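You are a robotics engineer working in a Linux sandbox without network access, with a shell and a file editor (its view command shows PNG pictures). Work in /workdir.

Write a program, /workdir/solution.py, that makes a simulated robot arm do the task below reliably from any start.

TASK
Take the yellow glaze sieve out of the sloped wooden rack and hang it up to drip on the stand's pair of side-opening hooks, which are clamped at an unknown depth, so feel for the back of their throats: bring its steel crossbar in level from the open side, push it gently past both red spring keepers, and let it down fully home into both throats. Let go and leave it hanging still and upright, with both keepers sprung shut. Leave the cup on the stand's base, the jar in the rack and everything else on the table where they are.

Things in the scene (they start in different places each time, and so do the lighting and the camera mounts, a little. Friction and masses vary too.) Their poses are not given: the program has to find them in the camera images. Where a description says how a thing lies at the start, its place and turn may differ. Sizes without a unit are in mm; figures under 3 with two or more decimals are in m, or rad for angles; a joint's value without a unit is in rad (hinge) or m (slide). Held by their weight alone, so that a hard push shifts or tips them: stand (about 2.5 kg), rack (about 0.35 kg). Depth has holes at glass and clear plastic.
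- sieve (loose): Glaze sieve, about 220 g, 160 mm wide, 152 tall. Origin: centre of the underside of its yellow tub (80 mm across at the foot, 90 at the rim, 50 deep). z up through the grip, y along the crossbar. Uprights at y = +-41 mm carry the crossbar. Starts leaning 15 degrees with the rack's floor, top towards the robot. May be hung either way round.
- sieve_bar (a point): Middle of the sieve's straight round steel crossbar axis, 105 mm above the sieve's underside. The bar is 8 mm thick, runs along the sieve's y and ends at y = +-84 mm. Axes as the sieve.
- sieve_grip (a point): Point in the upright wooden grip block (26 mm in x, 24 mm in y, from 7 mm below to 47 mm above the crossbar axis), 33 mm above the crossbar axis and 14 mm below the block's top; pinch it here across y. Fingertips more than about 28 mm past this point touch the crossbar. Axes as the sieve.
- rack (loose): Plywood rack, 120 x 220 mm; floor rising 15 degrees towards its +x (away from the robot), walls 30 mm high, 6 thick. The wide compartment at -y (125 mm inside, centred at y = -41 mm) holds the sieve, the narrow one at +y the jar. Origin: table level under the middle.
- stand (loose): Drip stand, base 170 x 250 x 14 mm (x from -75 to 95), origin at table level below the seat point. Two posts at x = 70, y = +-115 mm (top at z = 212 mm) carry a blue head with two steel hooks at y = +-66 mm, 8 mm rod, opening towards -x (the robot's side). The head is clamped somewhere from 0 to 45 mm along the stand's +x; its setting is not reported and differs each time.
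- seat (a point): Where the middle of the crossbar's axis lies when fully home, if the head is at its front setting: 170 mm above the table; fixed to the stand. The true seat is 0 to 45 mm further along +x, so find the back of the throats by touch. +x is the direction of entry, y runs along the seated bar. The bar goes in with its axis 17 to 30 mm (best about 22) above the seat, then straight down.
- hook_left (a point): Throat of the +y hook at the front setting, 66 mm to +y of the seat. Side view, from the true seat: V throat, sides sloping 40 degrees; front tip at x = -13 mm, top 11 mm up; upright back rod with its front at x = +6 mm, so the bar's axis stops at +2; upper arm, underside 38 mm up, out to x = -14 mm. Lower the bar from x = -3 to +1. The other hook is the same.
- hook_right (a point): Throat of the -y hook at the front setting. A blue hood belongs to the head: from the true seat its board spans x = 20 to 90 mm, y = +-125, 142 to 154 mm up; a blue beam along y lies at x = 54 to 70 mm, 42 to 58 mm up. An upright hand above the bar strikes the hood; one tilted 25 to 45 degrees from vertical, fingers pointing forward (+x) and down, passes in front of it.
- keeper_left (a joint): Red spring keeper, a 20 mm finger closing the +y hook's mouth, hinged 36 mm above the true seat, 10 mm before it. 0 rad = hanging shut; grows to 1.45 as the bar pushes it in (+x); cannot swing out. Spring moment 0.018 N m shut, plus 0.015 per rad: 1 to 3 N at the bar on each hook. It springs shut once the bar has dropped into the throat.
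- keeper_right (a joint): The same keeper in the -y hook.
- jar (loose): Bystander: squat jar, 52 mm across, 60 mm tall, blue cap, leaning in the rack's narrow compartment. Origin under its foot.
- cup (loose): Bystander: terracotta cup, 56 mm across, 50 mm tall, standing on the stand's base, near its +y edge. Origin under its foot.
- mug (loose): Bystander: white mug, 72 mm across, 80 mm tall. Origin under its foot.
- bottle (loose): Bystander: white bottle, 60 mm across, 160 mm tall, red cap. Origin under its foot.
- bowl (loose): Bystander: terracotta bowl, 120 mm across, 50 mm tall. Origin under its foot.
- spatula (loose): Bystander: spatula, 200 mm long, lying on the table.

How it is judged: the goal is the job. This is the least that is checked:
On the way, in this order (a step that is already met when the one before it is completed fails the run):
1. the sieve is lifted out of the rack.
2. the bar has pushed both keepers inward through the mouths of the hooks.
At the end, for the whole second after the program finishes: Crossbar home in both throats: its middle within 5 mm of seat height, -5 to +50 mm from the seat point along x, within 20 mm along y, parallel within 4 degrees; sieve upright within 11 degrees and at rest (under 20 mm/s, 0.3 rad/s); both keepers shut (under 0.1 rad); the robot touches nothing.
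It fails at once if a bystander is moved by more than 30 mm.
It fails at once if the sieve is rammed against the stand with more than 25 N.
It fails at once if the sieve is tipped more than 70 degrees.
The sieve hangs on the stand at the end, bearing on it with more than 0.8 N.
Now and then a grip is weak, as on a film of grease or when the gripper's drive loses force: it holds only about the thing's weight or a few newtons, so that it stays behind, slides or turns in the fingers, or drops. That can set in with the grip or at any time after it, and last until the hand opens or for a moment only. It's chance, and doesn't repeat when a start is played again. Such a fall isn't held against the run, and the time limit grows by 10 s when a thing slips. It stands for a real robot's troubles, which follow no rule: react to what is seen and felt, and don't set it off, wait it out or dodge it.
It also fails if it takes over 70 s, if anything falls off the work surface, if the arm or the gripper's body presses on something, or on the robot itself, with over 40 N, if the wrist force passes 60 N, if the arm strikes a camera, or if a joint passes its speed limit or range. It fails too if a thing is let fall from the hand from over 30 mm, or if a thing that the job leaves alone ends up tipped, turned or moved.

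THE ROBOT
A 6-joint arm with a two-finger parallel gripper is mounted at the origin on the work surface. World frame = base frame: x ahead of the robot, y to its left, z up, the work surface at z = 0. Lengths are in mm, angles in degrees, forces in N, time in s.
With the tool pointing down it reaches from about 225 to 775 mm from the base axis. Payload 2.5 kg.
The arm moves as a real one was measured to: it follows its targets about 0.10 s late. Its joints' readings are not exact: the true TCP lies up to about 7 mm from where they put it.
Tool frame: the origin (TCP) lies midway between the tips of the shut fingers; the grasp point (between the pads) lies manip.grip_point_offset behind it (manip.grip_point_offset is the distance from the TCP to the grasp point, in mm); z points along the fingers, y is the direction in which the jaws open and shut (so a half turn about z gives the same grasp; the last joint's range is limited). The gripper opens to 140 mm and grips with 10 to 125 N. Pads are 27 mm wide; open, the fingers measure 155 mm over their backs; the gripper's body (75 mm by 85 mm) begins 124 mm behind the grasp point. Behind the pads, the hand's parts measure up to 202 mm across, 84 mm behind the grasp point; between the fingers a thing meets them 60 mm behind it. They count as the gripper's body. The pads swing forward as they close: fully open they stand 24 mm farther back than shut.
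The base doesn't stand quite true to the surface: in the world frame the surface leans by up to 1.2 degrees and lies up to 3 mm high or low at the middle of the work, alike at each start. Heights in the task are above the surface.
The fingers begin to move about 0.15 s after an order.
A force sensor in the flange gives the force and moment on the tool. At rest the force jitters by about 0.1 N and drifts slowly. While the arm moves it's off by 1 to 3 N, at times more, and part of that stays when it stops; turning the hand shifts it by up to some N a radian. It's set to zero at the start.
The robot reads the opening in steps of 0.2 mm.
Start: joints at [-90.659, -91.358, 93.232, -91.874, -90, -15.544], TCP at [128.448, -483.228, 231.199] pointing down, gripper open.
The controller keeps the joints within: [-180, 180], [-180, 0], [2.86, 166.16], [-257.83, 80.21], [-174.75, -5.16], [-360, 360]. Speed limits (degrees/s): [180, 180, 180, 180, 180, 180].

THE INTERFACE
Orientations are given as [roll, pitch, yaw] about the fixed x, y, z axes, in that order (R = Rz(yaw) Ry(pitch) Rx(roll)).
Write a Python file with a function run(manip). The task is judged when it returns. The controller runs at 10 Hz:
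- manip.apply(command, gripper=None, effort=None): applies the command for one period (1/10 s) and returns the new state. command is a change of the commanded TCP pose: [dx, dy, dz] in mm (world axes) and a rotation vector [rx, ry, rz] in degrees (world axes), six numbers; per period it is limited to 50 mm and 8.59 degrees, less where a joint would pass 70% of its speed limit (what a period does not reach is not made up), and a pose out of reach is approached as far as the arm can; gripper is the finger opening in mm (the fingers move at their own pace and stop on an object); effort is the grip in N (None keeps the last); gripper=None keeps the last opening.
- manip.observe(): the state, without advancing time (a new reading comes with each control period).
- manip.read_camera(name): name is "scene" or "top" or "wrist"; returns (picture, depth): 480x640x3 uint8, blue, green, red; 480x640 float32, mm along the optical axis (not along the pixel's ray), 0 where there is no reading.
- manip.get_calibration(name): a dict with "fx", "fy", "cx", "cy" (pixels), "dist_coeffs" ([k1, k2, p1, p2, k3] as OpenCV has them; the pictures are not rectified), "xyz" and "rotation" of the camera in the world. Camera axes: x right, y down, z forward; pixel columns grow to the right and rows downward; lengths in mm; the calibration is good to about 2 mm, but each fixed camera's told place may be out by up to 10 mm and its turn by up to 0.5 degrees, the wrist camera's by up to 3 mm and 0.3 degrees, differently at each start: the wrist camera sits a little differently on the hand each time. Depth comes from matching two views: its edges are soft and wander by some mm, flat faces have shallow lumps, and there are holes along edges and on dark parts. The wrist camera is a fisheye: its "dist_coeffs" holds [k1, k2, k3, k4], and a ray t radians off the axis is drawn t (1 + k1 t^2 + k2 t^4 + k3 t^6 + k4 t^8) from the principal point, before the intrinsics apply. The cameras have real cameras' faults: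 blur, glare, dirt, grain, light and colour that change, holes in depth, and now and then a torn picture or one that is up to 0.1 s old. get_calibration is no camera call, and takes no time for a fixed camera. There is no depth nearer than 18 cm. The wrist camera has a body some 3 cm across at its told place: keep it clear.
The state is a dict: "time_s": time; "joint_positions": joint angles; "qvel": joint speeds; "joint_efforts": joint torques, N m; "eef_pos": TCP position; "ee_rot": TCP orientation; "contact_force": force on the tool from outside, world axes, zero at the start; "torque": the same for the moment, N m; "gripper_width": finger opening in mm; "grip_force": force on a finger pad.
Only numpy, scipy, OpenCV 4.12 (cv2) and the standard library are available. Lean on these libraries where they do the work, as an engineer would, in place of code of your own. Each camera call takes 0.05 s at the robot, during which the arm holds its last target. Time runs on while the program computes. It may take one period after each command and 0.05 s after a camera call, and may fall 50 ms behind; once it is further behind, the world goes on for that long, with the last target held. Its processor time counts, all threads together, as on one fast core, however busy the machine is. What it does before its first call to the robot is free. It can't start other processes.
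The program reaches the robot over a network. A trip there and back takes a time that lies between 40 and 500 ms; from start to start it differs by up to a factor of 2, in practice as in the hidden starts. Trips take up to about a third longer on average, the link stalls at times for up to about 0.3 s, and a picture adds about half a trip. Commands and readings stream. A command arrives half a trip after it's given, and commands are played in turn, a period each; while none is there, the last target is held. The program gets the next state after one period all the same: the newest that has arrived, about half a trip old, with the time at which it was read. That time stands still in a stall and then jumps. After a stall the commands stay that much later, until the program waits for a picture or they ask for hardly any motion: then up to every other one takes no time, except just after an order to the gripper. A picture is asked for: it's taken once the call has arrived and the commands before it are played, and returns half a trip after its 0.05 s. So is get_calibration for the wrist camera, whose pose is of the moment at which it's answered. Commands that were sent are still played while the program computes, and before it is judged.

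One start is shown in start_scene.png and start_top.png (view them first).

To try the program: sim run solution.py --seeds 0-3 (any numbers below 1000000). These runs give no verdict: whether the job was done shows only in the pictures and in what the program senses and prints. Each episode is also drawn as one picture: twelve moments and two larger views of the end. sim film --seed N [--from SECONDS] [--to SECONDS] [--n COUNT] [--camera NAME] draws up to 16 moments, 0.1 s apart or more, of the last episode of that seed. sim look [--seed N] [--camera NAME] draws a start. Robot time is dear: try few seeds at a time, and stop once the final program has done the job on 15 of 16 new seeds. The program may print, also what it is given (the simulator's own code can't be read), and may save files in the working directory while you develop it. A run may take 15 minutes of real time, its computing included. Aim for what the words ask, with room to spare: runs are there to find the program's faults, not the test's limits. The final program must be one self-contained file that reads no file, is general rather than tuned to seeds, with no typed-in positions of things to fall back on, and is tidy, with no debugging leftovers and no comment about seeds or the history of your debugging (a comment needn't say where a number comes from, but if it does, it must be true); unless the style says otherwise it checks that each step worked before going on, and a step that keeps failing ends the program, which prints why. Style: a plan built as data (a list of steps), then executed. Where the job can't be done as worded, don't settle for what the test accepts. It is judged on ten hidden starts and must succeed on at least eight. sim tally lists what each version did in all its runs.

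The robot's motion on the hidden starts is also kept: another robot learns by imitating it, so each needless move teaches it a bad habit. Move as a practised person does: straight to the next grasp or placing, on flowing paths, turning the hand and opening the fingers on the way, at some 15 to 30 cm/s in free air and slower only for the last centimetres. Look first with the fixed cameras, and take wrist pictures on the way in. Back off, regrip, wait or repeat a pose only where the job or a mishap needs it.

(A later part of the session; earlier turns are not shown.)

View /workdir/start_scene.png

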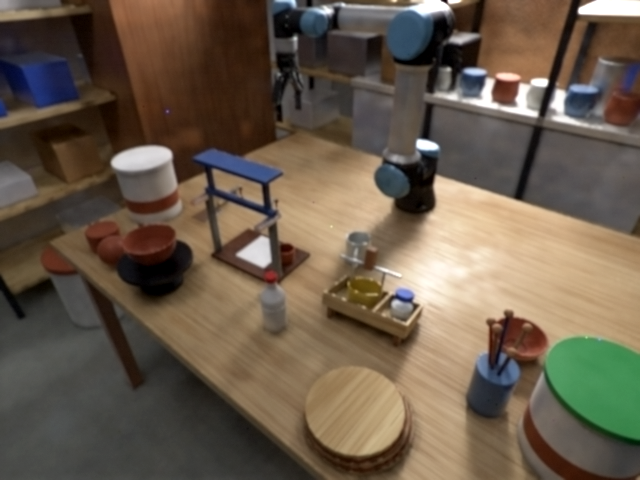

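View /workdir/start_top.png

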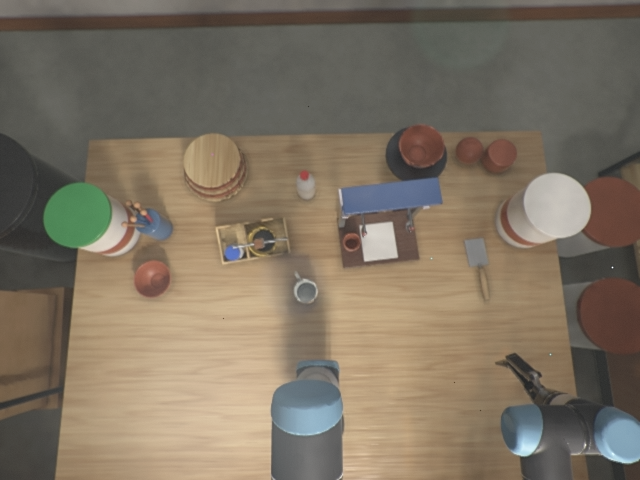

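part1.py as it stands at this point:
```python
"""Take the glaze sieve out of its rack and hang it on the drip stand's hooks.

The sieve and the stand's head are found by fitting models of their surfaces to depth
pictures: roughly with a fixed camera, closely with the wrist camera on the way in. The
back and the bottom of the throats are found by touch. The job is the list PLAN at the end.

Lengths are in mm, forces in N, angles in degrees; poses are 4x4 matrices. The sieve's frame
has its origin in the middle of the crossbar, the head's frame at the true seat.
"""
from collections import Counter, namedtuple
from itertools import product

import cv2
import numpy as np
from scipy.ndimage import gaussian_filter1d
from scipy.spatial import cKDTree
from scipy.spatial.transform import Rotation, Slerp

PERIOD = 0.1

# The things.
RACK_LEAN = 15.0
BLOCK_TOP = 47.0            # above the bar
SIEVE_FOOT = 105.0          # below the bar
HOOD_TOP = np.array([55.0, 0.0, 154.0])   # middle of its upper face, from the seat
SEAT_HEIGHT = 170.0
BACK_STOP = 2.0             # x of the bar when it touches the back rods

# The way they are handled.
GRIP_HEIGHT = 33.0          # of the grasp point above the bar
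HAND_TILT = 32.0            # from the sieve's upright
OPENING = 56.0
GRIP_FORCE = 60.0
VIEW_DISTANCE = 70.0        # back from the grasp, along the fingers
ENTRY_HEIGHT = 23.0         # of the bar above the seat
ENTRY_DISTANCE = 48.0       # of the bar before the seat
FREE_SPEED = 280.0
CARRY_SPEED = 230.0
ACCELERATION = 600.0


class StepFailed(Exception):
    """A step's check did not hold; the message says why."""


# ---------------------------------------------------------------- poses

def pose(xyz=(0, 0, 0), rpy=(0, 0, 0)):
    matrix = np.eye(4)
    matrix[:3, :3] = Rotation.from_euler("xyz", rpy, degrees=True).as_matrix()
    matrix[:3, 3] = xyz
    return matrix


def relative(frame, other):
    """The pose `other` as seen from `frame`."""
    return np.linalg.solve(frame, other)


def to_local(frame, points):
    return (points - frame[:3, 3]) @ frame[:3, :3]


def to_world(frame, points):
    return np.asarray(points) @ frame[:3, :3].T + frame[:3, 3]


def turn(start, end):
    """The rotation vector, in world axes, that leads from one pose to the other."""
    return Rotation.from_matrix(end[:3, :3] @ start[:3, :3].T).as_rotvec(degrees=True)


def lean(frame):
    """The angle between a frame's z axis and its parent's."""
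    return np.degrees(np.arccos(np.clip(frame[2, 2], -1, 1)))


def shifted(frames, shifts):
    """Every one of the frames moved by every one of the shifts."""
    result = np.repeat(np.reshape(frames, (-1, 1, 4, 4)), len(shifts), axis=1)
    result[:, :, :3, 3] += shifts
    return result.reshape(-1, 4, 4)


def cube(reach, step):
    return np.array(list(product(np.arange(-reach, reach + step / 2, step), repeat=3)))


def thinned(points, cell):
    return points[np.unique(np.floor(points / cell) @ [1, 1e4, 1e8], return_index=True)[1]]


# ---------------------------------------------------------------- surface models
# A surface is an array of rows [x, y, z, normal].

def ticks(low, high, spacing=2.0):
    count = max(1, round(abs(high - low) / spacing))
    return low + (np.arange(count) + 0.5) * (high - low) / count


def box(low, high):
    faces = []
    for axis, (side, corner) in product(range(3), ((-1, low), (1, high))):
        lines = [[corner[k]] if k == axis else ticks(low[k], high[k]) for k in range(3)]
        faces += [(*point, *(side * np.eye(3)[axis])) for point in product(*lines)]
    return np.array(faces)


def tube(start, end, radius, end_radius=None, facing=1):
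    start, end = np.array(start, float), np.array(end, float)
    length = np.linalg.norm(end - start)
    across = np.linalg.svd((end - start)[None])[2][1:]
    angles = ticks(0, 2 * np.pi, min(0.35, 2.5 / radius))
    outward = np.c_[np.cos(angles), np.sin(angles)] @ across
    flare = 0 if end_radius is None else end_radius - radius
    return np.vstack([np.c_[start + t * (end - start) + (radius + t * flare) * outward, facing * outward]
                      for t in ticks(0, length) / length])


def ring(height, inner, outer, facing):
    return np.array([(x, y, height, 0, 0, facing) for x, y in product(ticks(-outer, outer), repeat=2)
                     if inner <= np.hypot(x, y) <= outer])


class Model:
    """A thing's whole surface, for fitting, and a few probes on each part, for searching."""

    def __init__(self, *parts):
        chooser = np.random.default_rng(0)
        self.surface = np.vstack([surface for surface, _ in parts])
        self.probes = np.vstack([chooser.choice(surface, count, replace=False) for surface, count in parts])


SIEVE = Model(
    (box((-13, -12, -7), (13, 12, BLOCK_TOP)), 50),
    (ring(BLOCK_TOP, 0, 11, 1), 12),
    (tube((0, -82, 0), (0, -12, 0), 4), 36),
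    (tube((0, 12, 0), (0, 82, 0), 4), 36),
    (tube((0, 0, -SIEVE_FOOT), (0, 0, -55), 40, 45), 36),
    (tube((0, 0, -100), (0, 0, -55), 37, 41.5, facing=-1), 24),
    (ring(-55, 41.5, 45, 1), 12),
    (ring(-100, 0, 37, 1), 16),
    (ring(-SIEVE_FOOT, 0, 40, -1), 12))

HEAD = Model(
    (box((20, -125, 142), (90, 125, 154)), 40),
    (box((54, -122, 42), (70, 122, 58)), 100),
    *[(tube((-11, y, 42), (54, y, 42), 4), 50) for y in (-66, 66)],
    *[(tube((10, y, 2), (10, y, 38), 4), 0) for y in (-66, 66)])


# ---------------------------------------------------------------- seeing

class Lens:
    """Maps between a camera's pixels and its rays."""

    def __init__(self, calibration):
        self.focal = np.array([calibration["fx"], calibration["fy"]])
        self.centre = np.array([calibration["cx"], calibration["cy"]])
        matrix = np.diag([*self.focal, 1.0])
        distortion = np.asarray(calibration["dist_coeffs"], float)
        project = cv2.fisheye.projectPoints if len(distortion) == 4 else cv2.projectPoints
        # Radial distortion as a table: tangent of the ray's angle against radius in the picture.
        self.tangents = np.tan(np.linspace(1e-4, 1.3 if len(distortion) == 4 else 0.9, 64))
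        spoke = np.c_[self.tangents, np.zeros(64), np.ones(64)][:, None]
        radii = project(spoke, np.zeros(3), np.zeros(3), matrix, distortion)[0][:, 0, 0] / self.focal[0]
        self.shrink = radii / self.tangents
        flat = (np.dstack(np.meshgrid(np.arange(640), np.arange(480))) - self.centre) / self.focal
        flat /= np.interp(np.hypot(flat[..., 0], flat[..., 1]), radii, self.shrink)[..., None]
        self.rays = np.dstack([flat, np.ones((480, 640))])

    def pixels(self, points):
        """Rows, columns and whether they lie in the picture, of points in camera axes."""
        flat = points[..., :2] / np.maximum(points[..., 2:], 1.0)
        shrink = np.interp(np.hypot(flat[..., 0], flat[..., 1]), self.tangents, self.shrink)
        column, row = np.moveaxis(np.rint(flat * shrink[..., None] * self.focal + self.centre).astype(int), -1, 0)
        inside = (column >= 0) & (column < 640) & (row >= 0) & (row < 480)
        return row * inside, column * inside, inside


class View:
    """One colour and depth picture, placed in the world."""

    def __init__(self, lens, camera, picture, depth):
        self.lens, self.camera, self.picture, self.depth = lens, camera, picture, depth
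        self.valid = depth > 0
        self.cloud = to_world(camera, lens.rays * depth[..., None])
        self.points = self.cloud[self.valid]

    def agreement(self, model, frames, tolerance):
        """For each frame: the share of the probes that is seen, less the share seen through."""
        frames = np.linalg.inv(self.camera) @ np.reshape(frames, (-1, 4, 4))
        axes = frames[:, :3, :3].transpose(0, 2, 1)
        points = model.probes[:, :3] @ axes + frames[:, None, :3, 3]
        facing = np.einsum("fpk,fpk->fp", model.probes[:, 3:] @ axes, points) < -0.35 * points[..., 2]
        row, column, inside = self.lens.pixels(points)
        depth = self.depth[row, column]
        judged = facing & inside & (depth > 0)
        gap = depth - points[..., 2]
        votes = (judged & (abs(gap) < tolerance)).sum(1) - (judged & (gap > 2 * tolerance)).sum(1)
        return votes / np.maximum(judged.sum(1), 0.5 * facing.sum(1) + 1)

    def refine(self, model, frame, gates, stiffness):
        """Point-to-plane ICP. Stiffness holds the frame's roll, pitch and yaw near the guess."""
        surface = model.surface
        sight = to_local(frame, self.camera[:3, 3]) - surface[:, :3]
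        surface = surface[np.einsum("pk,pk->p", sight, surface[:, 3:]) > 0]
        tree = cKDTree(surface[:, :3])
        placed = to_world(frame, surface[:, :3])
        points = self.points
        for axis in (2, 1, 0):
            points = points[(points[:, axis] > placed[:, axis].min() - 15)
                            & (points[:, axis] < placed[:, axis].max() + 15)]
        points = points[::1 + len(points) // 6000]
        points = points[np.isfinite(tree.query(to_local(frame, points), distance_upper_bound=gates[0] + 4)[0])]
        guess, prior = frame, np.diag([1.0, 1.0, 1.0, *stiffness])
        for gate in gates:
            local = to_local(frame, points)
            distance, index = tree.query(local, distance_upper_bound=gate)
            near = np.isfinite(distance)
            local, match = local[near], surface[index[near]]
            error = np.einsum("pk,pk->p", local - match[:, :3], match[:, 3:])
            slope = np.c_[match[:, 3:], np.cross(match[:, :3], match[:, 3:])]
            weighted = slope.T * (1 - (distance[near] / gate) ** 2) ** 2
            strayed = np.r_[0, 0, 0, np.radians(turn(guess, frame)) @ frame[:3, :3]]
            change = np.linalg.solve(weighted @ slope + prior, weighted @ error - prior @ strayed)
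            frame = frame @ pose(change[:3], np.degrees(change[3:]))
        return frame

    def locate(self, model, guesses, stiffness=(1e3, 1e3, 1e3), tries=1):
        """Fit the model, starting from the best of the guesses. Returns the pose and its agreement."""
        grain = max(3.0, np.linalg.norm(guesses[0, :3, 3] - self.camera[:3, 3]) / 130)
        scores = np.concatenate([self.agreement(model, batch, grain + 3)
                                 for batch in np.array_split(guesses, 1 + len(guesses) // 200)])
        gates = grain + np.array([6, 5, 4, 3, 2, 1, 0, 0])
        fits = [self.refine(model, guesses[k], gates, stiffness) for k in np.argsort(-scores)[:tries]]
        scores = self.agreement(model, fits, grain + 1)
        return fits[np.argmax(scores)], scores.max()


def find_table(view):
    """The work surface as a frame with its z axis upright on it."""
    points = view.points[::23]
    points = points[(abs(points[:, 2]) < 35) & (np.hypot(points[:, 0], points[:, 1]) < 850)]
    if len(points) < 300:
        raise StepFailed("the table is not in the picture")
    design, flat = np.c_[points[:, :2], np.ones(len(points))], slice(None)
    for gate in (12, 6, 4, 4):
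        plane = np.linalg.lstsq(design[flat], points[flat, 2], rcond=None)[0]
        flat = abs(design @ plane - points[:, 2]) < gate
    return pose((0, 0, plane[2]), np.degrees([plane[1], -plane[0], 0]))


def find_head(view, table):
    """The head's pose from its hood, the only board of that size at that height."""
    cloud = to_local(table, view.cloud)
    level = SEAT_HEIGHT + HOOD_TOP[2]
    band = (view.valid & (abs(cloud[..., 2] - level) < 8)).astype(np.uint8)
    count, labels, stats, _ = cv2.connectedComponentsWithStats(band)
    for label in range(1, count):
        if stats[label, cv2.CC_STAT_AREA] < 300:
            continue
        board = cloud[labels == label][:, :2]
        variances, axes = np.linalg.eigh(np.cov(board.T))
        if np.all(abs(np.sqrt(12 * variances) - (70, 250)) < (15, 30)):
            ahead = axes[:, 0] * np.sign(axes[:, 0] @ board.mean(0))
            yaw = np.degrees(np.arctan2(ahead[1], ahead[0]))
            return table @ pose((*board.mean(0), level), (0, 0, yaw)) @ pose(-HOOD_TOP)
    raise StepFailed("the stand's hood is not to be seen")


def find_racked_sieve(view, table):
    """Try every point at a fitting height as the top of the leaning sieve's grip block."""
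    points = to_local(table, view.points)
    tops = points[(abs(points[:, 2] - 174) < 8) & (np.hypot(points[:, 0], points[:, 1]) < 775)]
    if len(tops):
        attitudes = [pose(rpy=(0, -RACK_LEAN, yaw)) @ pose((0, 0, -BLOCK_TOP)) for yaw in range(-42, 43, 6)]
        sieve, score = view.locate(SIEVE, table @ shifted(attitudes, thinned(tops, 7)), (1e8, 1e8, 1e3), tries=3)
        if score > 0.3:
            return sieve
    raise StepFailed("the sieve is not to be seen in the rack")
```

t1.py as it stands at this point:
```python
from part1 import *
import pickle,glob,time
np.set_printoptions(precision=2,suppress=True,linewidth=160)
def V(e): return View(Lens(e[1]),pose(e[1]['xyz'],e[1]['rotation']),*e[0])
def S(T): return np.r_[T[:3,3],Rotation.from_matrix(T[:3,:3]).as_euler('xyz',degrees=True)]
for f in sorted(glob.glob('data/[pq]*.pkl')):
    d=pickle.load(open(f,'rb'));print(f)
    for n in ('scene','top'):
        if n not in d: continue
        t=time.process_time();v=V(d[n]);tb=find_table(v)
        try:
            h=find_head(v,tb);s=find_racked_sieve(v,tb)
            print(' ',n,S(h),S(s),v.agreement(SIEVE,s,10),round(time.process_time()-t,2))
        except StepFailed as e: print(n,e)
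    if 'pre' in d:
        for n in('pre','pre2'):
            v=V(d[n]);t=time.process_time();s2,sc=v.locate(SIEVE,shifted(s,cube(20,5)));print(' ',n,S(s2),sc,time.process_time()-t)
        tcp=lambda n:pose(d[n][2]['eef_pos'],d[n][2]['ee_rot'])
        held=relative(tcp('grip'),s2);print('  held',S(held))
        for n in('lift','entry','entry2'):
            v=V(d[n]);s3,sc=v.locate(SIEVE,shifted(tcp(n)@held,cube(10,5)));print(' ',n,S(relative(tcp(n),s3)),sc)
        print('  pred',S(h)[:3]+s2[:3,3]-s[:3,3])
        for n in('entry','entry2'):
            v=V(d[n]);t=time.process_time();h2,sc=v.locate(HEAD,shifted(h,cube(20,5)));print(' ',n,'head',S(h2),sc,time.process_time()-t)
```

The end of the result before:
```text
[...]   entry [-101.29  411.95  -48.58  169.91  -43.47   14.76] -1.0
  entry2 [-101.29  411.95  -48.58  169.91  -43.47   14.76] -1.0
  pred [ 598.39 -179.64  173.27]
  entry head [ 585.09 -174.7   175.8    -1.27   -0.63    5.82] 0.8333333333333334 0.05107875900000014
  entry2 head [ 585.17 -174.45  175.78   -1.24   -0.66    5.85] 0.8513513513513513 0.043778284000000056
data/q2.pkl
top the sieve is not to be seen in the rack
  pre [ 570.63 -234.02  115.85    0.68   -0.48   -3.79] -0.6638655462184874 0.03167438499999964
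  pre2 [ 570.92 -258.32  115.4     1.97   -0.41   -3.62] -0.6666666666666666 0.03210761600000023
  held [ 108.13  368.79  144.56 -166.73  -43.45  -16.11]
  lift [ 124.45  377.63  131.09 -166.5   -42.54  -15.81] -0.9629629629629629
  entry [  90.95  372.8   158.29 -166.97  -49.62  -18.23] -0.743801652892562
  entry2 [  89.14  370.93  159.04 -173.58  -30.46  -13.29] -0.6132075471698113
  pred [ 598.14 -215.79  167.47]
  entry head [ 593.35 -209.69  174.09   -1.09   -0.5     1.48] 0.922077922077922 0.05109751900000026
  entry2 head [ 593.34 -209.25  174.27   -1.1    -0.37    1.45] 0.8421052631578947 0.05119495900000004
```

```bash
cd /workdir; cat > t2.py <<'E'
exec(open('t1.py').read().split('for f in')[0])
for f,g in (('p0',(553,277,120,0)),('q0',(499,-197,126,-3)),('q2',(492,145,115,-15))):
    d=pickle.load(open(f'data/{f}.pkl','rb'));v=V(d['top']);table=find_table(v)
    points = to_local(table, v.points)
    tops = points[(abs(points[:, 2] - 174) < 8) & (np.hypot(points[:, 0], points[:, 1]) < 775)]
    att = [pose(rpy=(0, -RACK_LEAN, yaw)) @ pose((0, 0, -BLOCK_TOP)) for yaw in range(-42, 43, 6)]
    G=table @ shifted(att, thinned(tops, 7));sc=v.agreement(SIEVE,G,12);print(len(G))
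    for k in np.argsort(-sc)[:4]:
        r=v.refine(SIEVE,G[k],9+np.array([6,5,4,3,2,1,0,0]),(1e8,1e8,1e3))
        print(S(G[k]),sc[k],S(r),v.agreement(SIEVE,r,10))
    near=np.linalg.norm(G[:,:3,3]-g[:3],axis=1)<30;print('near',sc[near].max(),'far',sc[~near].max())
    r,c,_=v.lens.pixels(to_local(v.camera,np.array([g[:3]],float)));r=r[0];c=c[0]
    H=np.where(v.valid,to_local(table,v.cloud)[...,2],-10)
    for row in H[r-7:r+9,c-28:c+28]: print(' '.join('%2d'%(x/10) for x in row))
E
python3 t2.py
```

```text
1095
[554.1  275.05 114.65  -0.52 -14.85  -5.87] 0.43333333333333335 [551.58 278.24 117.6   -0.24 -14.86  -6.97] [0.15]
[554.17 276.33 114.63  -0.5  -14.8    0.13] 0.4126984126984127 [551.32 277.68 117.64  -0.38 -14.8   -0.33] [0.2]
[551.28 277.74 113.87  -0.47 -14.75   6.12] 0.35 [551.17 277.38 117.71   1.03 -14.72   0.19] [0.23]
[551.34 276.46 113.88  -0.5  -14.8    0.13] 0.3114754098360656 [551.19 277.72 117.65  -0.35 -14.8   -0.46] [0.2]
near 0.43333333333333335 far -0.03571428571428571
 3  3  3  3  3  3  3  3  3  4  3  3  3  4  5  5  5  5  4  5  7  6  7  6  5  4  4  4  4  4  4  3  3  3  3  3  3  3  3  3  2  3  4  5 -1  6  5  4  3  3  3  3  3  4  4  4
 3  3  3  3  2  2  3  3  3  3  2  2  3  4  4  5  5  5  5  6  7  6  6  6  5  4  4  4  4  4  4  4  3  3  3  3  3  3  3  3  3  4  4  5  6  6  5  4  3  3  3  3  3  3  3  4
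 3  3  3  2  2  2  3  3  3  3  2  2  2  3  4  5  5  5  5  7  7  7  7  7  8  7  7  7  7  6 -1  5  4  3  3  3  3  3  3  3  3  3  4  4 -1  5  5  5  3  3  3  3  3  3  3  4
 3  3  3  3  3  3  3  2  3  2  2  2  2  3  3  5  5  5  6  6  8 -1 -1 -1 -1 -1 -1 -1 -1 -1 -1 -1 -1  4  3  3  3  3  3  4  4  3  3  4  5 -1  6  5  4  3  2  3  3  3  3  4
-1 -1 -1 -1  3  3  3  3  3  3  3  3  3  3  4  5  6  5  6  8 -1 -1 -1 16 16 -1 16 16 15 13 13 11 -1  4  3  3  3  3  3  3  4  3  4  4  4  6  6  5  4  3  3  3  3  3  4  4
-1 -1 -1 -1 -1  6 -1  5  5  4  3  4  4  5  5  7  7  7 -1 10 -1 16 17 17 17 17 17 17 16 15 14 12  9  6  4  4  4  4  5  5  6  5  6  5  6  6  6  6  4  3  3  3  4  3  3  5
 8 -1 -1 -1 -1 -1 -1  9  8  7  7  7  7  8 -1  9 10 11 11 13 -1 17 17 17 17 18 17 17 17 16 14 13 10  8 -1 -1  7  7  8  8  9  9  9 -1 -1  9  9  7  6  5  4  4  4  3  4  4
 9 11 12 13 12 12 12 12 11 11 11 10 10 10 11 11 12 12 13 13 15 17 18 17 17 17 17 17 17 16 14 13 12 11 12 10 11 11 11 11 12 11 12 11 11 11 11 -1  9 -1 -1  7  7  6  5  6
10 11 11 12 12 12 12 13 12 12 10  9 10 11 10 11 11 11 11 12 14 16 17 17 17 17 17 17 17 16 15 13 12 12 12 12 11 11 11 11 11 11 11 11 11 11 10 11 10 10 10 10 10  9  9  9
 9 10 10 10 10 -1 -1 -1 -1 -1  8  6 -1  7  8  9  9  8  8 10 13 16 -1 17 17 17 17 17 16 16 14 12 11 11 10 -1 -1  8 -1 -1 -1 -1 -1 -1 -1 -1 -1  8 -1 -1  8  8 -1  9  9  9
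 9  8  8  9  8  8 -1 -1 -1 -1  4  3  3  4  4  6  6  6  6  7 -1 15 17 17 17 17 17 17 16 16 14 10 -1  6  6  5  5  5  5  4  4  4  3  4  5  5  6  5  4  4  4  5  4  5  5  6
 8  8  8  8  8  8  7 -1 -1 -1 -1  2  2  2  2  4  5  5  5  7 11 15 16 16 16 17 17 17 16 15 13  9  5  3  3  3  2  2  2  2  2  3  3  3  4  5  4  3  2  2  2  2  3  2  3  4
 8  7  8  7  7  7  7 -1 -1 -1  2  2  1  2  2  4  4  4  4  6 11 14 16 16 16 16 17 16 15 -1 11 -1  4  2  2  2  2  2  2  2  2  3  3  3 -1  4  4  2  2  2  2  2  2  2  2  3
 8  8  8  8  8  7  7 -1 -1 -1 -1  1  1  2 -1  3  4  3  3  5  9 13 15 -1 14 -1 -1 -1 -1 -1  6  4  3  2  2  2  2  2  2  3  2  2  2  4  4  4  3  2  2  2  2  2  2  2  2  3
 8  7  8  7  7  7  6 -1 -1 -1 -1  2  1  2  2  3  4  3  3  5  7 10 -1 -1 -1 -1 -1 -1 -1  4  3  3  2  2  2  2  2  2  2  2  2  2  3  4  4  3  2  2  2  1  2  2  2  2  3 -1
 7  7  8  7  8  7 -1 -1 -1  3  2  1  2  1  2  3  4  3  2  3  6  7  8  8  7  7  6  5  3  3  2  3  2  2  2  2  2  2  2  2  2  2  4  4  4  3  2  2  1  1  2  1  2  2  2 -1
1095
[ 500.   -192.47  124.63   -0.93  -14.72    0.24] 0.3387096774193548 [ 496.89 -199.99  132.77   -2.03  -14.62    4.58] [-0.15]
[ 502.7  -192.14  126.04   -0.93  -14.72    0.24] 0.288135593220339 [ 497.5  -199.4   132.73   -1.86  -14.64    3.91] [-0.1]
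[ 499.11 -194.16  131.18   -0.93  -14.72    0.24] 0.2833333333333333 [ 496.63 -200.98  132.98   -2.05  -14.61    4.67] [-0.14]
[ 499.94 -193.74  124.65   -0.96  -14.82   -5.75] 0.24193548387096775 [ 496.62 -198.91  132.95   -0.64  -14.84   -6.99] [-0.11]
near 0.3387096774193548 far -0.06451612903225806
 2  2  2  2  4  4  4  3  3  2  2  2  2  3  4  5  5  4  3  3  2  2  3  3  4  4  3  3  3  3  3  3  3  3  3  4  4  5  7  7  6  4  3  3  3  4  5  4  3  1  0  0  0  0  0  0
 2  3  2  3  4  4  3  2  2  2  2  3  3  3 -1  5  5  4  3  2  2  3  3  3  3  4  3  4  4  3  4  4  4  3  4  4 -1  5  6  6  6  4  3  2  3  4  5  4  3  1  0  0  0  0  0  0
 3  3  4  4  5  5  4  2  3  3  3  3  4  4  5  6  4  3  3  2  3  3  2  3  3  4  5  6  7  7  7  8 -1  6  4  4  4  5  6  7  5 -1  4  3  4  5  5  5  3  1 -1  0  0  0  0  0
 3  5  8  8  8  7  5  5  5  5  5 -1 -1  6  8 -1  5  4  4  3  3  4  3  3  3  5  8 11 12 13 13 12 12 -1 -1  5  4  5  6  6  6 -1  3  3  4  5  5  4  2  0  0  0  0  0  0  0
-1  5  8  9 10 11 10 -1 -1 -1  9 -1 -1 -1 11 10 -1  7  6  6  5  6  5  5  5  7 10 13 15 16 17 16 16 15 -1 -1 -1  5  6  6  6  5  3  4  3  4  4  2  1  0  0  0  0  0  0  0
-1  4  5  8  9 10 11 12 12 11 11 11 12 12 12 11 11 11 10 10 10  9  9  9  9 10 12 14 15 17 17 17 17 17 16 -1 -1 -1  6  7  6  5 -1  3  4  5  5  3  2  1  0  0  0  0  0  0
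-1  3  3  5  6  7 -1 -1 -1 10 10  9 -1 -1 10 10  9  9 10 12 11 11 11 11 11 12 13 14 16 17 18 17 17 17 17 15 -1 -1 -1 -1  8 -1 -1 -1 -1  8  8 -1 -1 -1  3  2  2  2  2  1
-1  3  3  3  4  5 -1 -1 -1 -1 -1 -1 -1  6  7  6  5  5 -1  9 10 10 10 11 11 12 13 15 16 16 17 17 17 17 17 16 13 11 10 11 11 10 10 10 10 11 11 11 10 -1  7  6  6  6 -1 -1
 6  3  3  3  4  4  3  2  3  2  2  2  2  4  4  4  4  3  4  4  5  6  7 -1 -1 -1 12 15 17 16 17 17 17 17 17 15 12 11 11 12 12 12 12 12 12 11 12 11 10 10 10  9  9 10  9  9
 5  3  2  3  4  4  2  1  2  2  2  2  2  3  4  4  4  3  2  2  3  3  4  4  4  7 11 15 16 17 17 17 17 17 16 14 -1  8  9 10 10 11 10 10 10  9  9 -1 -1 -1  6  7  8 10 11 11
 3  2  2  3  4 -1  1  1  1  2  2  2  2  3  4 -1  4  3  3  2  2  2  2  3  3  6 10 14 16 17 17 17 17 17 16 14 -1  7  7  6  7 -1 -1  6  6  6  5 -1  2  2  2  2  4 -1  8  9
 2  2  3  3  4  3  2  1  2  1  2  1  2  2  3  5  5  4  2  3  2  2  2  2  2  5 -1 14 16 16 16 16 16 16 16 13 -1  7  5  4  3 -1  3  4  4  4  4  2  0  0  0  0  1  2  3 -1
 2  2  3  4  4  2  2  2  2  1  1  1  2  2  3  4  4  4  3  3  2  2  2  2  2  3  8 -1 15 15 15 14 14 13 13 -1  8  6  5 -1  2  2  3  4  4  4  3  1  0  0  0  0  0  0  0  1
 1  2  3  4  4  2  1  1  1  1  1  2  2  2  3  3  5  5  4  3  2  2  2  2  2  2  5 -1 -1 -1 -1 -1 -1 -1 -1  7  6  5  4  3  2  2  2  3  4  4  3  1  0  0  0  0  0  0  0  0
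 2  2  3  4  3  2  2  1  1  1  1  2  2  2  1  2  3  4  4  4  3  2  2  2  2  2  2  4  5  6  6  6  6  6  6  6  5  4  3  2  2  2  3  4  4  4  2  0  0  0  0  0  0  0  0  0
 3  2  3  3  3  2  1  1  1  1  1  2  1  1  1  1  2 -1  5  4  4  3  3  2  2  2  3  3  3  3  3  4  5  5  5  5  4  3  2  2  2  3  2  4  4  3  1  0  0  0  0  0  0  0  0 -1
1305
[493.66 144.08 124.2   -0.51 -15.02 -11.87] 0.3050847457627119 [489.71 147.45 124.12   0.99 -15.   -17.68] [0.16]
[493.49 148.89 121.69  -0.5  -15.07 -17.87] 0.29310344827586204 [490.08 148.83 124.2   -0.36 -15.08 -18.43] [0.27]
[493.82 150.12 121.67  -0.51 -15.02 -11.87] 0.2631578947368421 [489.69 147.71 124.17   0.12 -15.03 -14.29] [0.2]
[489.13 139.09 115.46  -0.51 -15.02 -11.87] 0.23333333333333334 [489.5  146.63 124.04  -0.93 -15.   -10.24] [0.14]
near 0.3050847457627119 far -0.07407407407407407
 9 10 12 13 12 -1 -1  6  5  4  4  4  4  4  3  3 -1 -1  6  6  5  4  4  4  4  3  3  3  3  3  3  3  4  3  3  3  3  3  4  3  3  3  5 -1  6  5  3  3  3  3  3  3  4  5  5  4
 9 11 12 12 12 11 10  8  8 -1 -1  6  6  5  4 -1  6  6  7  5  4  3  3  4  3  4  4  4  4  3  3  4  3  3  3  2  3  3  4  3  3  3  4  6  6  4  3  2  3  3  3  4  5  5  5  3
 8 10 11 11 -1 12 11 11 10 10  9  9  8  8 -1  8  9  8  8  7  5  4  4  5  6 -1  7  7  7  5  4  4  3  3  3  3  2  3  4  3  3  3  4  5  6  4  3  3  3  3  3  4  4  5  4  3
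 8  8  9 -1 -1 -1  9 -1 11 12 12 11 11 10 10 11 11 10 10  9  7  7 -1 -1 -1 11 11 11 10 -1  8  6  3  3  2  3  3  2  3  3  3  3  4  5  5  4  3  2  3  3  3  4  4  5  4  2
 7  8  7 -1 -1 -1  7  6 -1 -1 10 11 11 10 10 11 11 12 11 12 12 -1 13 -1 15 15 15 15 13 13 11  9  5  2  2  3  3  3  3  3  3  4  4  5  6  5  3  3  3  2  3  3  5  4  3  1
 8  7 -1 -1 -1 -1  3  4  5  6  7  8  8  7  6 -1  9 10 11 13 14 16 16 17 16 16 17 16 16 15 13 10  5  3  2  3  3  3  3  3  4  3  3  4  6  4  3  2  2  3  3  4  4  4  2  0
 7 -1 -1 -1 -1  2  2  2  3  3  4  5  5  3  3  4  5  7  9 11 13 15 17 17 16 17 17 17 16 16 14 10 -1  3  2  3  2  3  3  3  3  2  3  4  5  4  3  2  2  2  3  3  5  4  2  0
 7 -1 -1  3  2  2  1  2  1  2  3  4  3  2  2  2  2  5  7  9 -1 15 16 17 17 17 17 17 17 16 14 11 -1  6  4  3  3  3  3  2  3  3  3  5  5  4  2  2  2  2  3  4  5  3  2  0
-1  4  2  2  1  1  1  1  1  2  3  3  3  1  1  1  2  4  6  9 13 16 17 17 18 17 17 17 17 16 14 12 11 -1 -1 -1  5  5  4  3  4  4  5  5  5  4  2  2  2  2  3  4  4  3  1  0
-1  2  2  1  1  1  0  1  1  2  3  3  2  1  1  1  1  3  5  9 14 17 17 17 17 17 17 16 16 15 14 12 12 12 11 -1 -1 -1 -1 -1 -1 -1 -1  7  5  4  2  2  2  2  3  4  4  2  1  0
 4  3  2  1  1  1  1  1  2  2  4  3  2  1  1  0  0  2  4  9 15 17 17 17 17 17 17 16 16 15 12 -1 -1 -1 -1 10 -1 12 -1 -1 -1 -1 10 -1 -1 -1  4 -1  4  3  4  4  4  2  0  0
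 3  3  2  3  2  2  2  2  2  3  3  3  1  1  1  0  1  2  4  9 14 16 16 17 16 17 17 16 16 14 11 -1 -1 -1 -1  7  9 10 11 12 12 12 11 -1 10 -1 -1 -1 -1 -1  5  5  3  1 -1  0
-1 -1  3  3  3  3  3  3  3  3  4  3  2  1  2  2  1  1  4  8 -1 14 16 16 16 16 16 16 15 12 -1 -1  3  3  3  4  5  6 -1 -1 11 11 -1 12 11 11 11 -1 -1 -1  7  6  3  1  0  0
 0 -1  2 -1  3  3  3  3  3  3  3  3  2  3  2  2  2  2  3  6  9 -1 13 14 14 14 15 14 12 -1  6  3  2  2  3  2  3  3  4  6  7  8  8 -1 -1 11 -1 12 11 11 -1  8 -1  3  0  0
 0  0  0  1  1  2  2  2  2 -1  3  3  3  3  3  3  3  3  3  5  7  8  9  9  9 10 10 -1  8  6  4  2  2  2  2  2  2  3  4  4  5 -1 -1  5 -1 -1 -1 -1 11 11 11 10  9 -1  2  0
 0  0  0  0  0  0  0  0  0  0  1  1  1  2  3  3  4  3  3  4  5  6  6  7  7  6  6  6  4  3  3  2  2  2  3  2  3  4  5  5  4  2  2  2  3  4  5  6 -1 10 10 10  9  6  2  0
```

```bash
cd /workdir; python3 - <<'E'
s=open('part1.py').read()
a=s.index('class Model:');b=s.index('SIEVE = Model')
s=s[:a]+'''class Model:
    """A thing's whole surface, for fitting, and for searching a few probes on each of its
    parts and in the air beside it."""

    def __init__(self, *parts, air):
        chooser = np.random.default_rng(0)
        self.surface = np.vstack([surface for surface, _ in parts])
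        self.probes = np.vstack([chooser.choice(surface, count, replace=False) for surface, count in parts])
        self.air = np.array(list(air), float)


'''+s[b:]
s=s.replace("(ring(-SIEVE_FOOT, 0, 40, -1), 12))","(ring(-SIEVE_FOOT, 0, 40, -1), 12),\n    air=product((-24, 24), (-80, -54, -44, -34, 34, 44, 54, 80), (0, 25)))")
s=s.replace("4), 0) for y in (-66, 66)])","4), 0) for y in (-66, 66)],\n    air=product((0, 30), (-86, -46, 0, 46, 86), (46,)))")
s=s.replace('''        self.cloud = to_world''','''        # Stereo depth blurs thin parts into their background; the nearest neighbour keeps them.
        self.nearest = cv2.erode(np.where(self.valid, depth, np.float32(1e5)), np.ones((3, 3), np.uint8))
        self.cloud = to_world''')
a=s.index('    def agreement');b=s.index('    def refine')
s=s[:a]+'''    def agreement(self, model, frames, tolerance):
        """For each frame: the share of the surface probes that is seen, less the share that is
        seen through, less the share of the air probes where there is something."""
        frames = np.linalg.inv(self.camera) @ np.reshape(frames, (-1, 4, 4))
        axes, origins = frames[:, :3, :3].transpose(0, 2, 1), frames[:, None, :3, 3]
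        points = model.probes[:, :3] @ axes + origins
        facing = np.einsum("fpk,fpk->fp", model.probes[:, 3:] @ axes, points) < -0.35 * points[..., 2]
        pixels, inside = self.lens.pixels(points)
        judged = facing & inside & self.valid[pixels]
        gap, least_gap = self.depth[pixels] - points[..., 2], self.nearest[pixels] - points[..., 2]
        seen = judged & (np.minimum(abs(gap), abs(least_gap)) < tolerance)
        missing = judged & (least_gap > 2 * tolerance)
        air = model.air @ axes + origins
        filled = abs(self.depth[self.lens.pixels(air)[0]] - air[..., 2]) < tolerance
        return (seen.sum(1) - missing.sum(1)) / np.maximum(judged.sum(1), 0.5 * facing.sum(1) + 1) - filled.mean(1)

'''+s[b:]
s=s.replace("return row * inside, column * inside, inside","return (row * inside, column * inside), inside")
a=s.index('    def locate');b=s.index('def find_table')
s=s[:a]+'''    def ranked(self, model, guesses, tolerance):
        """The guesses and their agreements, best first."""
        scores = np.concatenate([self.agreement(model, batch, tolerance)
                                 for batch in np.array_split(guesses, 1 + len(guesses) // 200)])
        order = np.argsort(-scores)
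        return guesses[order], scores[order]

    def locate(self, model, guesses, tries=1):
        """Fit the model from close by, starting at the best guesses. Returns pose and agreement."""
        fits = [self.refine(model, guess) for guess in self.ranked(model, guesses, 6)[0][:tries]]
        fits, scores = self.ranked(model, np.array(fits), 4)
        return fits[0], scores[0]


'''+s[b:]
s=s.replace('''def refine(self, model, frame, gates, stiffness):
        """Point-to-plane ICP. Stiffness holds the frame's roll, pitch and yaw near the guess."""''','''def refine(self, model, frame, gates=(9, 8, 7, 6, 5, 4, 3, 3, 3)):
        """Point-to-plane ICP, matching within ever narrower gates."""''')
s=s.replace("guess, prior = frame, np.diag([1.0, 1.0, 1.0, *stiffness])","damping = np.diag([1.0, 1.0, 1.0, 1e3, 1e3, 1e3])")
s=s.replace("            strayed = np.r_[0, 0, 0, np.radians(turn(guess, frame)) @ frame[:3, :3]]\n","").replace("+ prior, weighted @ error - prior @ strayed)","+ damping, weighted @ error)")
a=s.index('        sieve, score = view.locate');b=s.index('    raise StepFailed("the sieve is not to be seen in')
s=s[:a]+'''        sieves, scores = view.ranked(SIEVE, table @ shifted(attitudes, thinned(tops, 7)), 12)
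        if scores[0] > 0.35:
            return mean_pose(sieves[scores > scores[0] - 0.08])
'''+s[b:]
s=s.replace('''def shifted(''','''def mean_pose(frames):
    """The mean of those frames that lie near the first."""
    frames = np.array([frame for frame in frames if np.linalg.norm(frame[:3, 3] - frames[0][:3, 3]) < 25
                       and np.linalg.norm(turn(frame, frames[0])) < 25])
    mean = pose(frames[:, :3, 3].mean(0))
    mean[:3, :3] = Rotation.from_matrix(frames[:, :3, :3]).mean().as_matrix()
    return mean


def shifted(''')
open('part1.py','w').write(s)
E
sed -i 's/v.agreement(SIEVE,s,10)/v.agreement(SIEVE,s,12),FAR(v,tb,s)/' t1.py
sed -i '/^def S(/a def FAR(v,tb,s):\n    p=to_local(tb,v.points);t=p[(abs(p[:,2]-174)<8)\&(np.hypot(p[:,0],p[:,1])<775)\&(np.linalg.norm(p-s[:3,3],axis=1)>90)]\n    return v.ranked(SIEVE,tb@shifted([pose(rpy=(0,-15,y))@pose((0,0,-47)) for y in range(-42,43,6)],thinned(t,7)),12)[1][:1]' t1.py
OMP_NUM_THREADS=1 OPENBLAS_NUM_THREADS=1 python3 t1.py
```

```text
data/p0.pkl
  scene [ 615.38 -267.    164.89   -0.67    0.07    9.65] [566.53 260.74 119.56  -0.69 -15.11  -5.82] [0.78] [0.42] 0.73
  top [ 594.58 -262.93  161.75   -0.44    0.29   10.5 ] [554.17 276.33 114.63  -0.5  -14.8    0.13] [0.7] [0.09] 0.11
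data/p1.pkl
  scene [ 590.22 -199.58  168.75   -1.08   -0.08    2.63] [503.67 210.51 118.24  -1.11 -15.18  -2.71] [0.7] [0.42] 0.69
  top [ 577.88 -217.33  177.37   -1.17    0.08    1.23] [501.83 204.54 123.03  -1.22 -14.94   0.32] [0.75] [0.04] 0.1
data/p2.pkl
  scene [592.86 279.71 169.24  -0.59   0.25 -11.05] [ 534.58 -228.78  131.96   -0.58  -14.68   -4.64] [0.53] [0.41] 0.72
  top [596.49 266.63 165.2   -0.76  -0.05 -11.26] [ 548.55 -229.52  128.21   -0.77  -14.82    6.2 ] [0.7] [0.1] 0.1
data/p3.pkl
  scene [538.35 197.4  158.16  -0.45  -0.04  -9.27] [ 560.87 -252.83  116.7    -0.47  -15.     -3.88] [0.66] [0.4] 0.69
  top [538.86 176.72 172.35  -0.73  -0.32  -9.36] [ 574.06 -255.97  136.56   -0.78  -15.26   -5.13] [0.36] [-0.1] 0.09
data/q0.pkl
  top [504.24 196.09 166.16  -0.94   0.1  -11.04] [ 499.56 -193.31  127.91   -0.93  -14.72    0.24] [0.65] [0.02] 0.12
  pre [ 508.11 -204.58  131.14   -1.4   -14.48   -1.64] 0.7931034482758621 0.05385050100000033
  pre2 [ 508.3  -204.99  131.64   -1.4   -15.12   -1.74] 0.7450980392156863 0.05256931100000006
  held [  -9.63    7.51   18.67 -179.89  -29.83   -2.08]
  lift [ -9.81  -1.3   18.15 178.79 -30.4   -0.24] 0.75
  entry [ -9.63  -1.48  18.24 178.68 -29.9    0.01] 0.7804878048780488
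  entry2 [ -9.7   -1.69  18.16 178.67 -30.35   0.03] 0.7948717948717948
  pred [512.99 184.41 169.89]
  entry head [517.08 195.8  167.37  -0.47  -0.72 -11.35] 0.9473684210526315 0.053962322000000285
  entry2 head [517.2  195.96 167.42  -0.52  -0.63 -11.36] 0.974025974025974 0.055466782999999964
data/q1.pkl
  top [ 592.03 -167.36  169.69   -0.93   -0.04    5.69] [622.   145.63 116.65  -0.96 -15.03   6.25] [0.69] [0.04] 0.1
  pre [608.27 142.78 132.2   -0.49 -14.68   8.01] 0.6444444444444445 0.04602685500000003
  pre2 [609.13 141.1  132.49  -1.09 -15.86   8.54] 0.5238095238095238 0.045919566000000245
  held [ -15.91    6.92   -1.33 -179.69  -29.15   -1.89]
  lift [ -18.21   -2.98   -2.08 -179.89  -30.16   -0.5 ] 0.6197183098591549
  entry [ -18.25   -2.47   -2.05 -179.84  -30.2    -0.49] 0.5633802816901409
  entry2 [ -18.29   -2.88   -2.08 -179.92  -30.32   -0.42] 0.647887323943662
  pred [ 579.16 -171.9   185.53]
  entry head [ 585.09 -174.7   175.8    -1.27   -0.63    5.82] 0.9487179487179487 0.054478352000000285
  entry2 head [ 585.17 -174.45  175.78   -1.24   -0.67    5.85] 0.9459459459459459 0.04955810800000027
data/q2.pkl
  top [ 591.82 -207.54  166.53   -0.48    0.1     1.86] [491.31 143.99 118.57  -0.51 -15.04 -14.87] [0.74] [-0.02] 0.11
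  pre [491.13 146.7  128.89  -0.09 -14.37 -14.4 ] 0.7346938775510204 0.04896826700000023
  pre2 [491.5  146.27 128.78  -0.12 -14.48 -14.58] 0.6170212765957447 0.05432656199999997
  held [ -11.81   -0.7     5.73 -179.58  -30.54   -0.75]
  lift [ -12.2    -5.89    6.06 -179.89  -30.26   -0.44] 0.7887323943661971
  entry [ -12.12   -6.02    6.17 -179.87  -30.04   -0.46] 0.7631578947368421
  entry2 [ -12.12   -5.86    6.14 -179.91  -30.09   -0.41] 0.7837837837837838
  pred [ 592.02 -205.26  176.73]
  entry head [ 593.35 -209.69  174.09   -1.09   -0.5     1.48] 0.948051948051948 0.05812123499999977
  entry2 head [ 593.34 -209.25  174.27   -1.1    -0.37    1.45] 0.9473684210526315 0.05718919400000022
```

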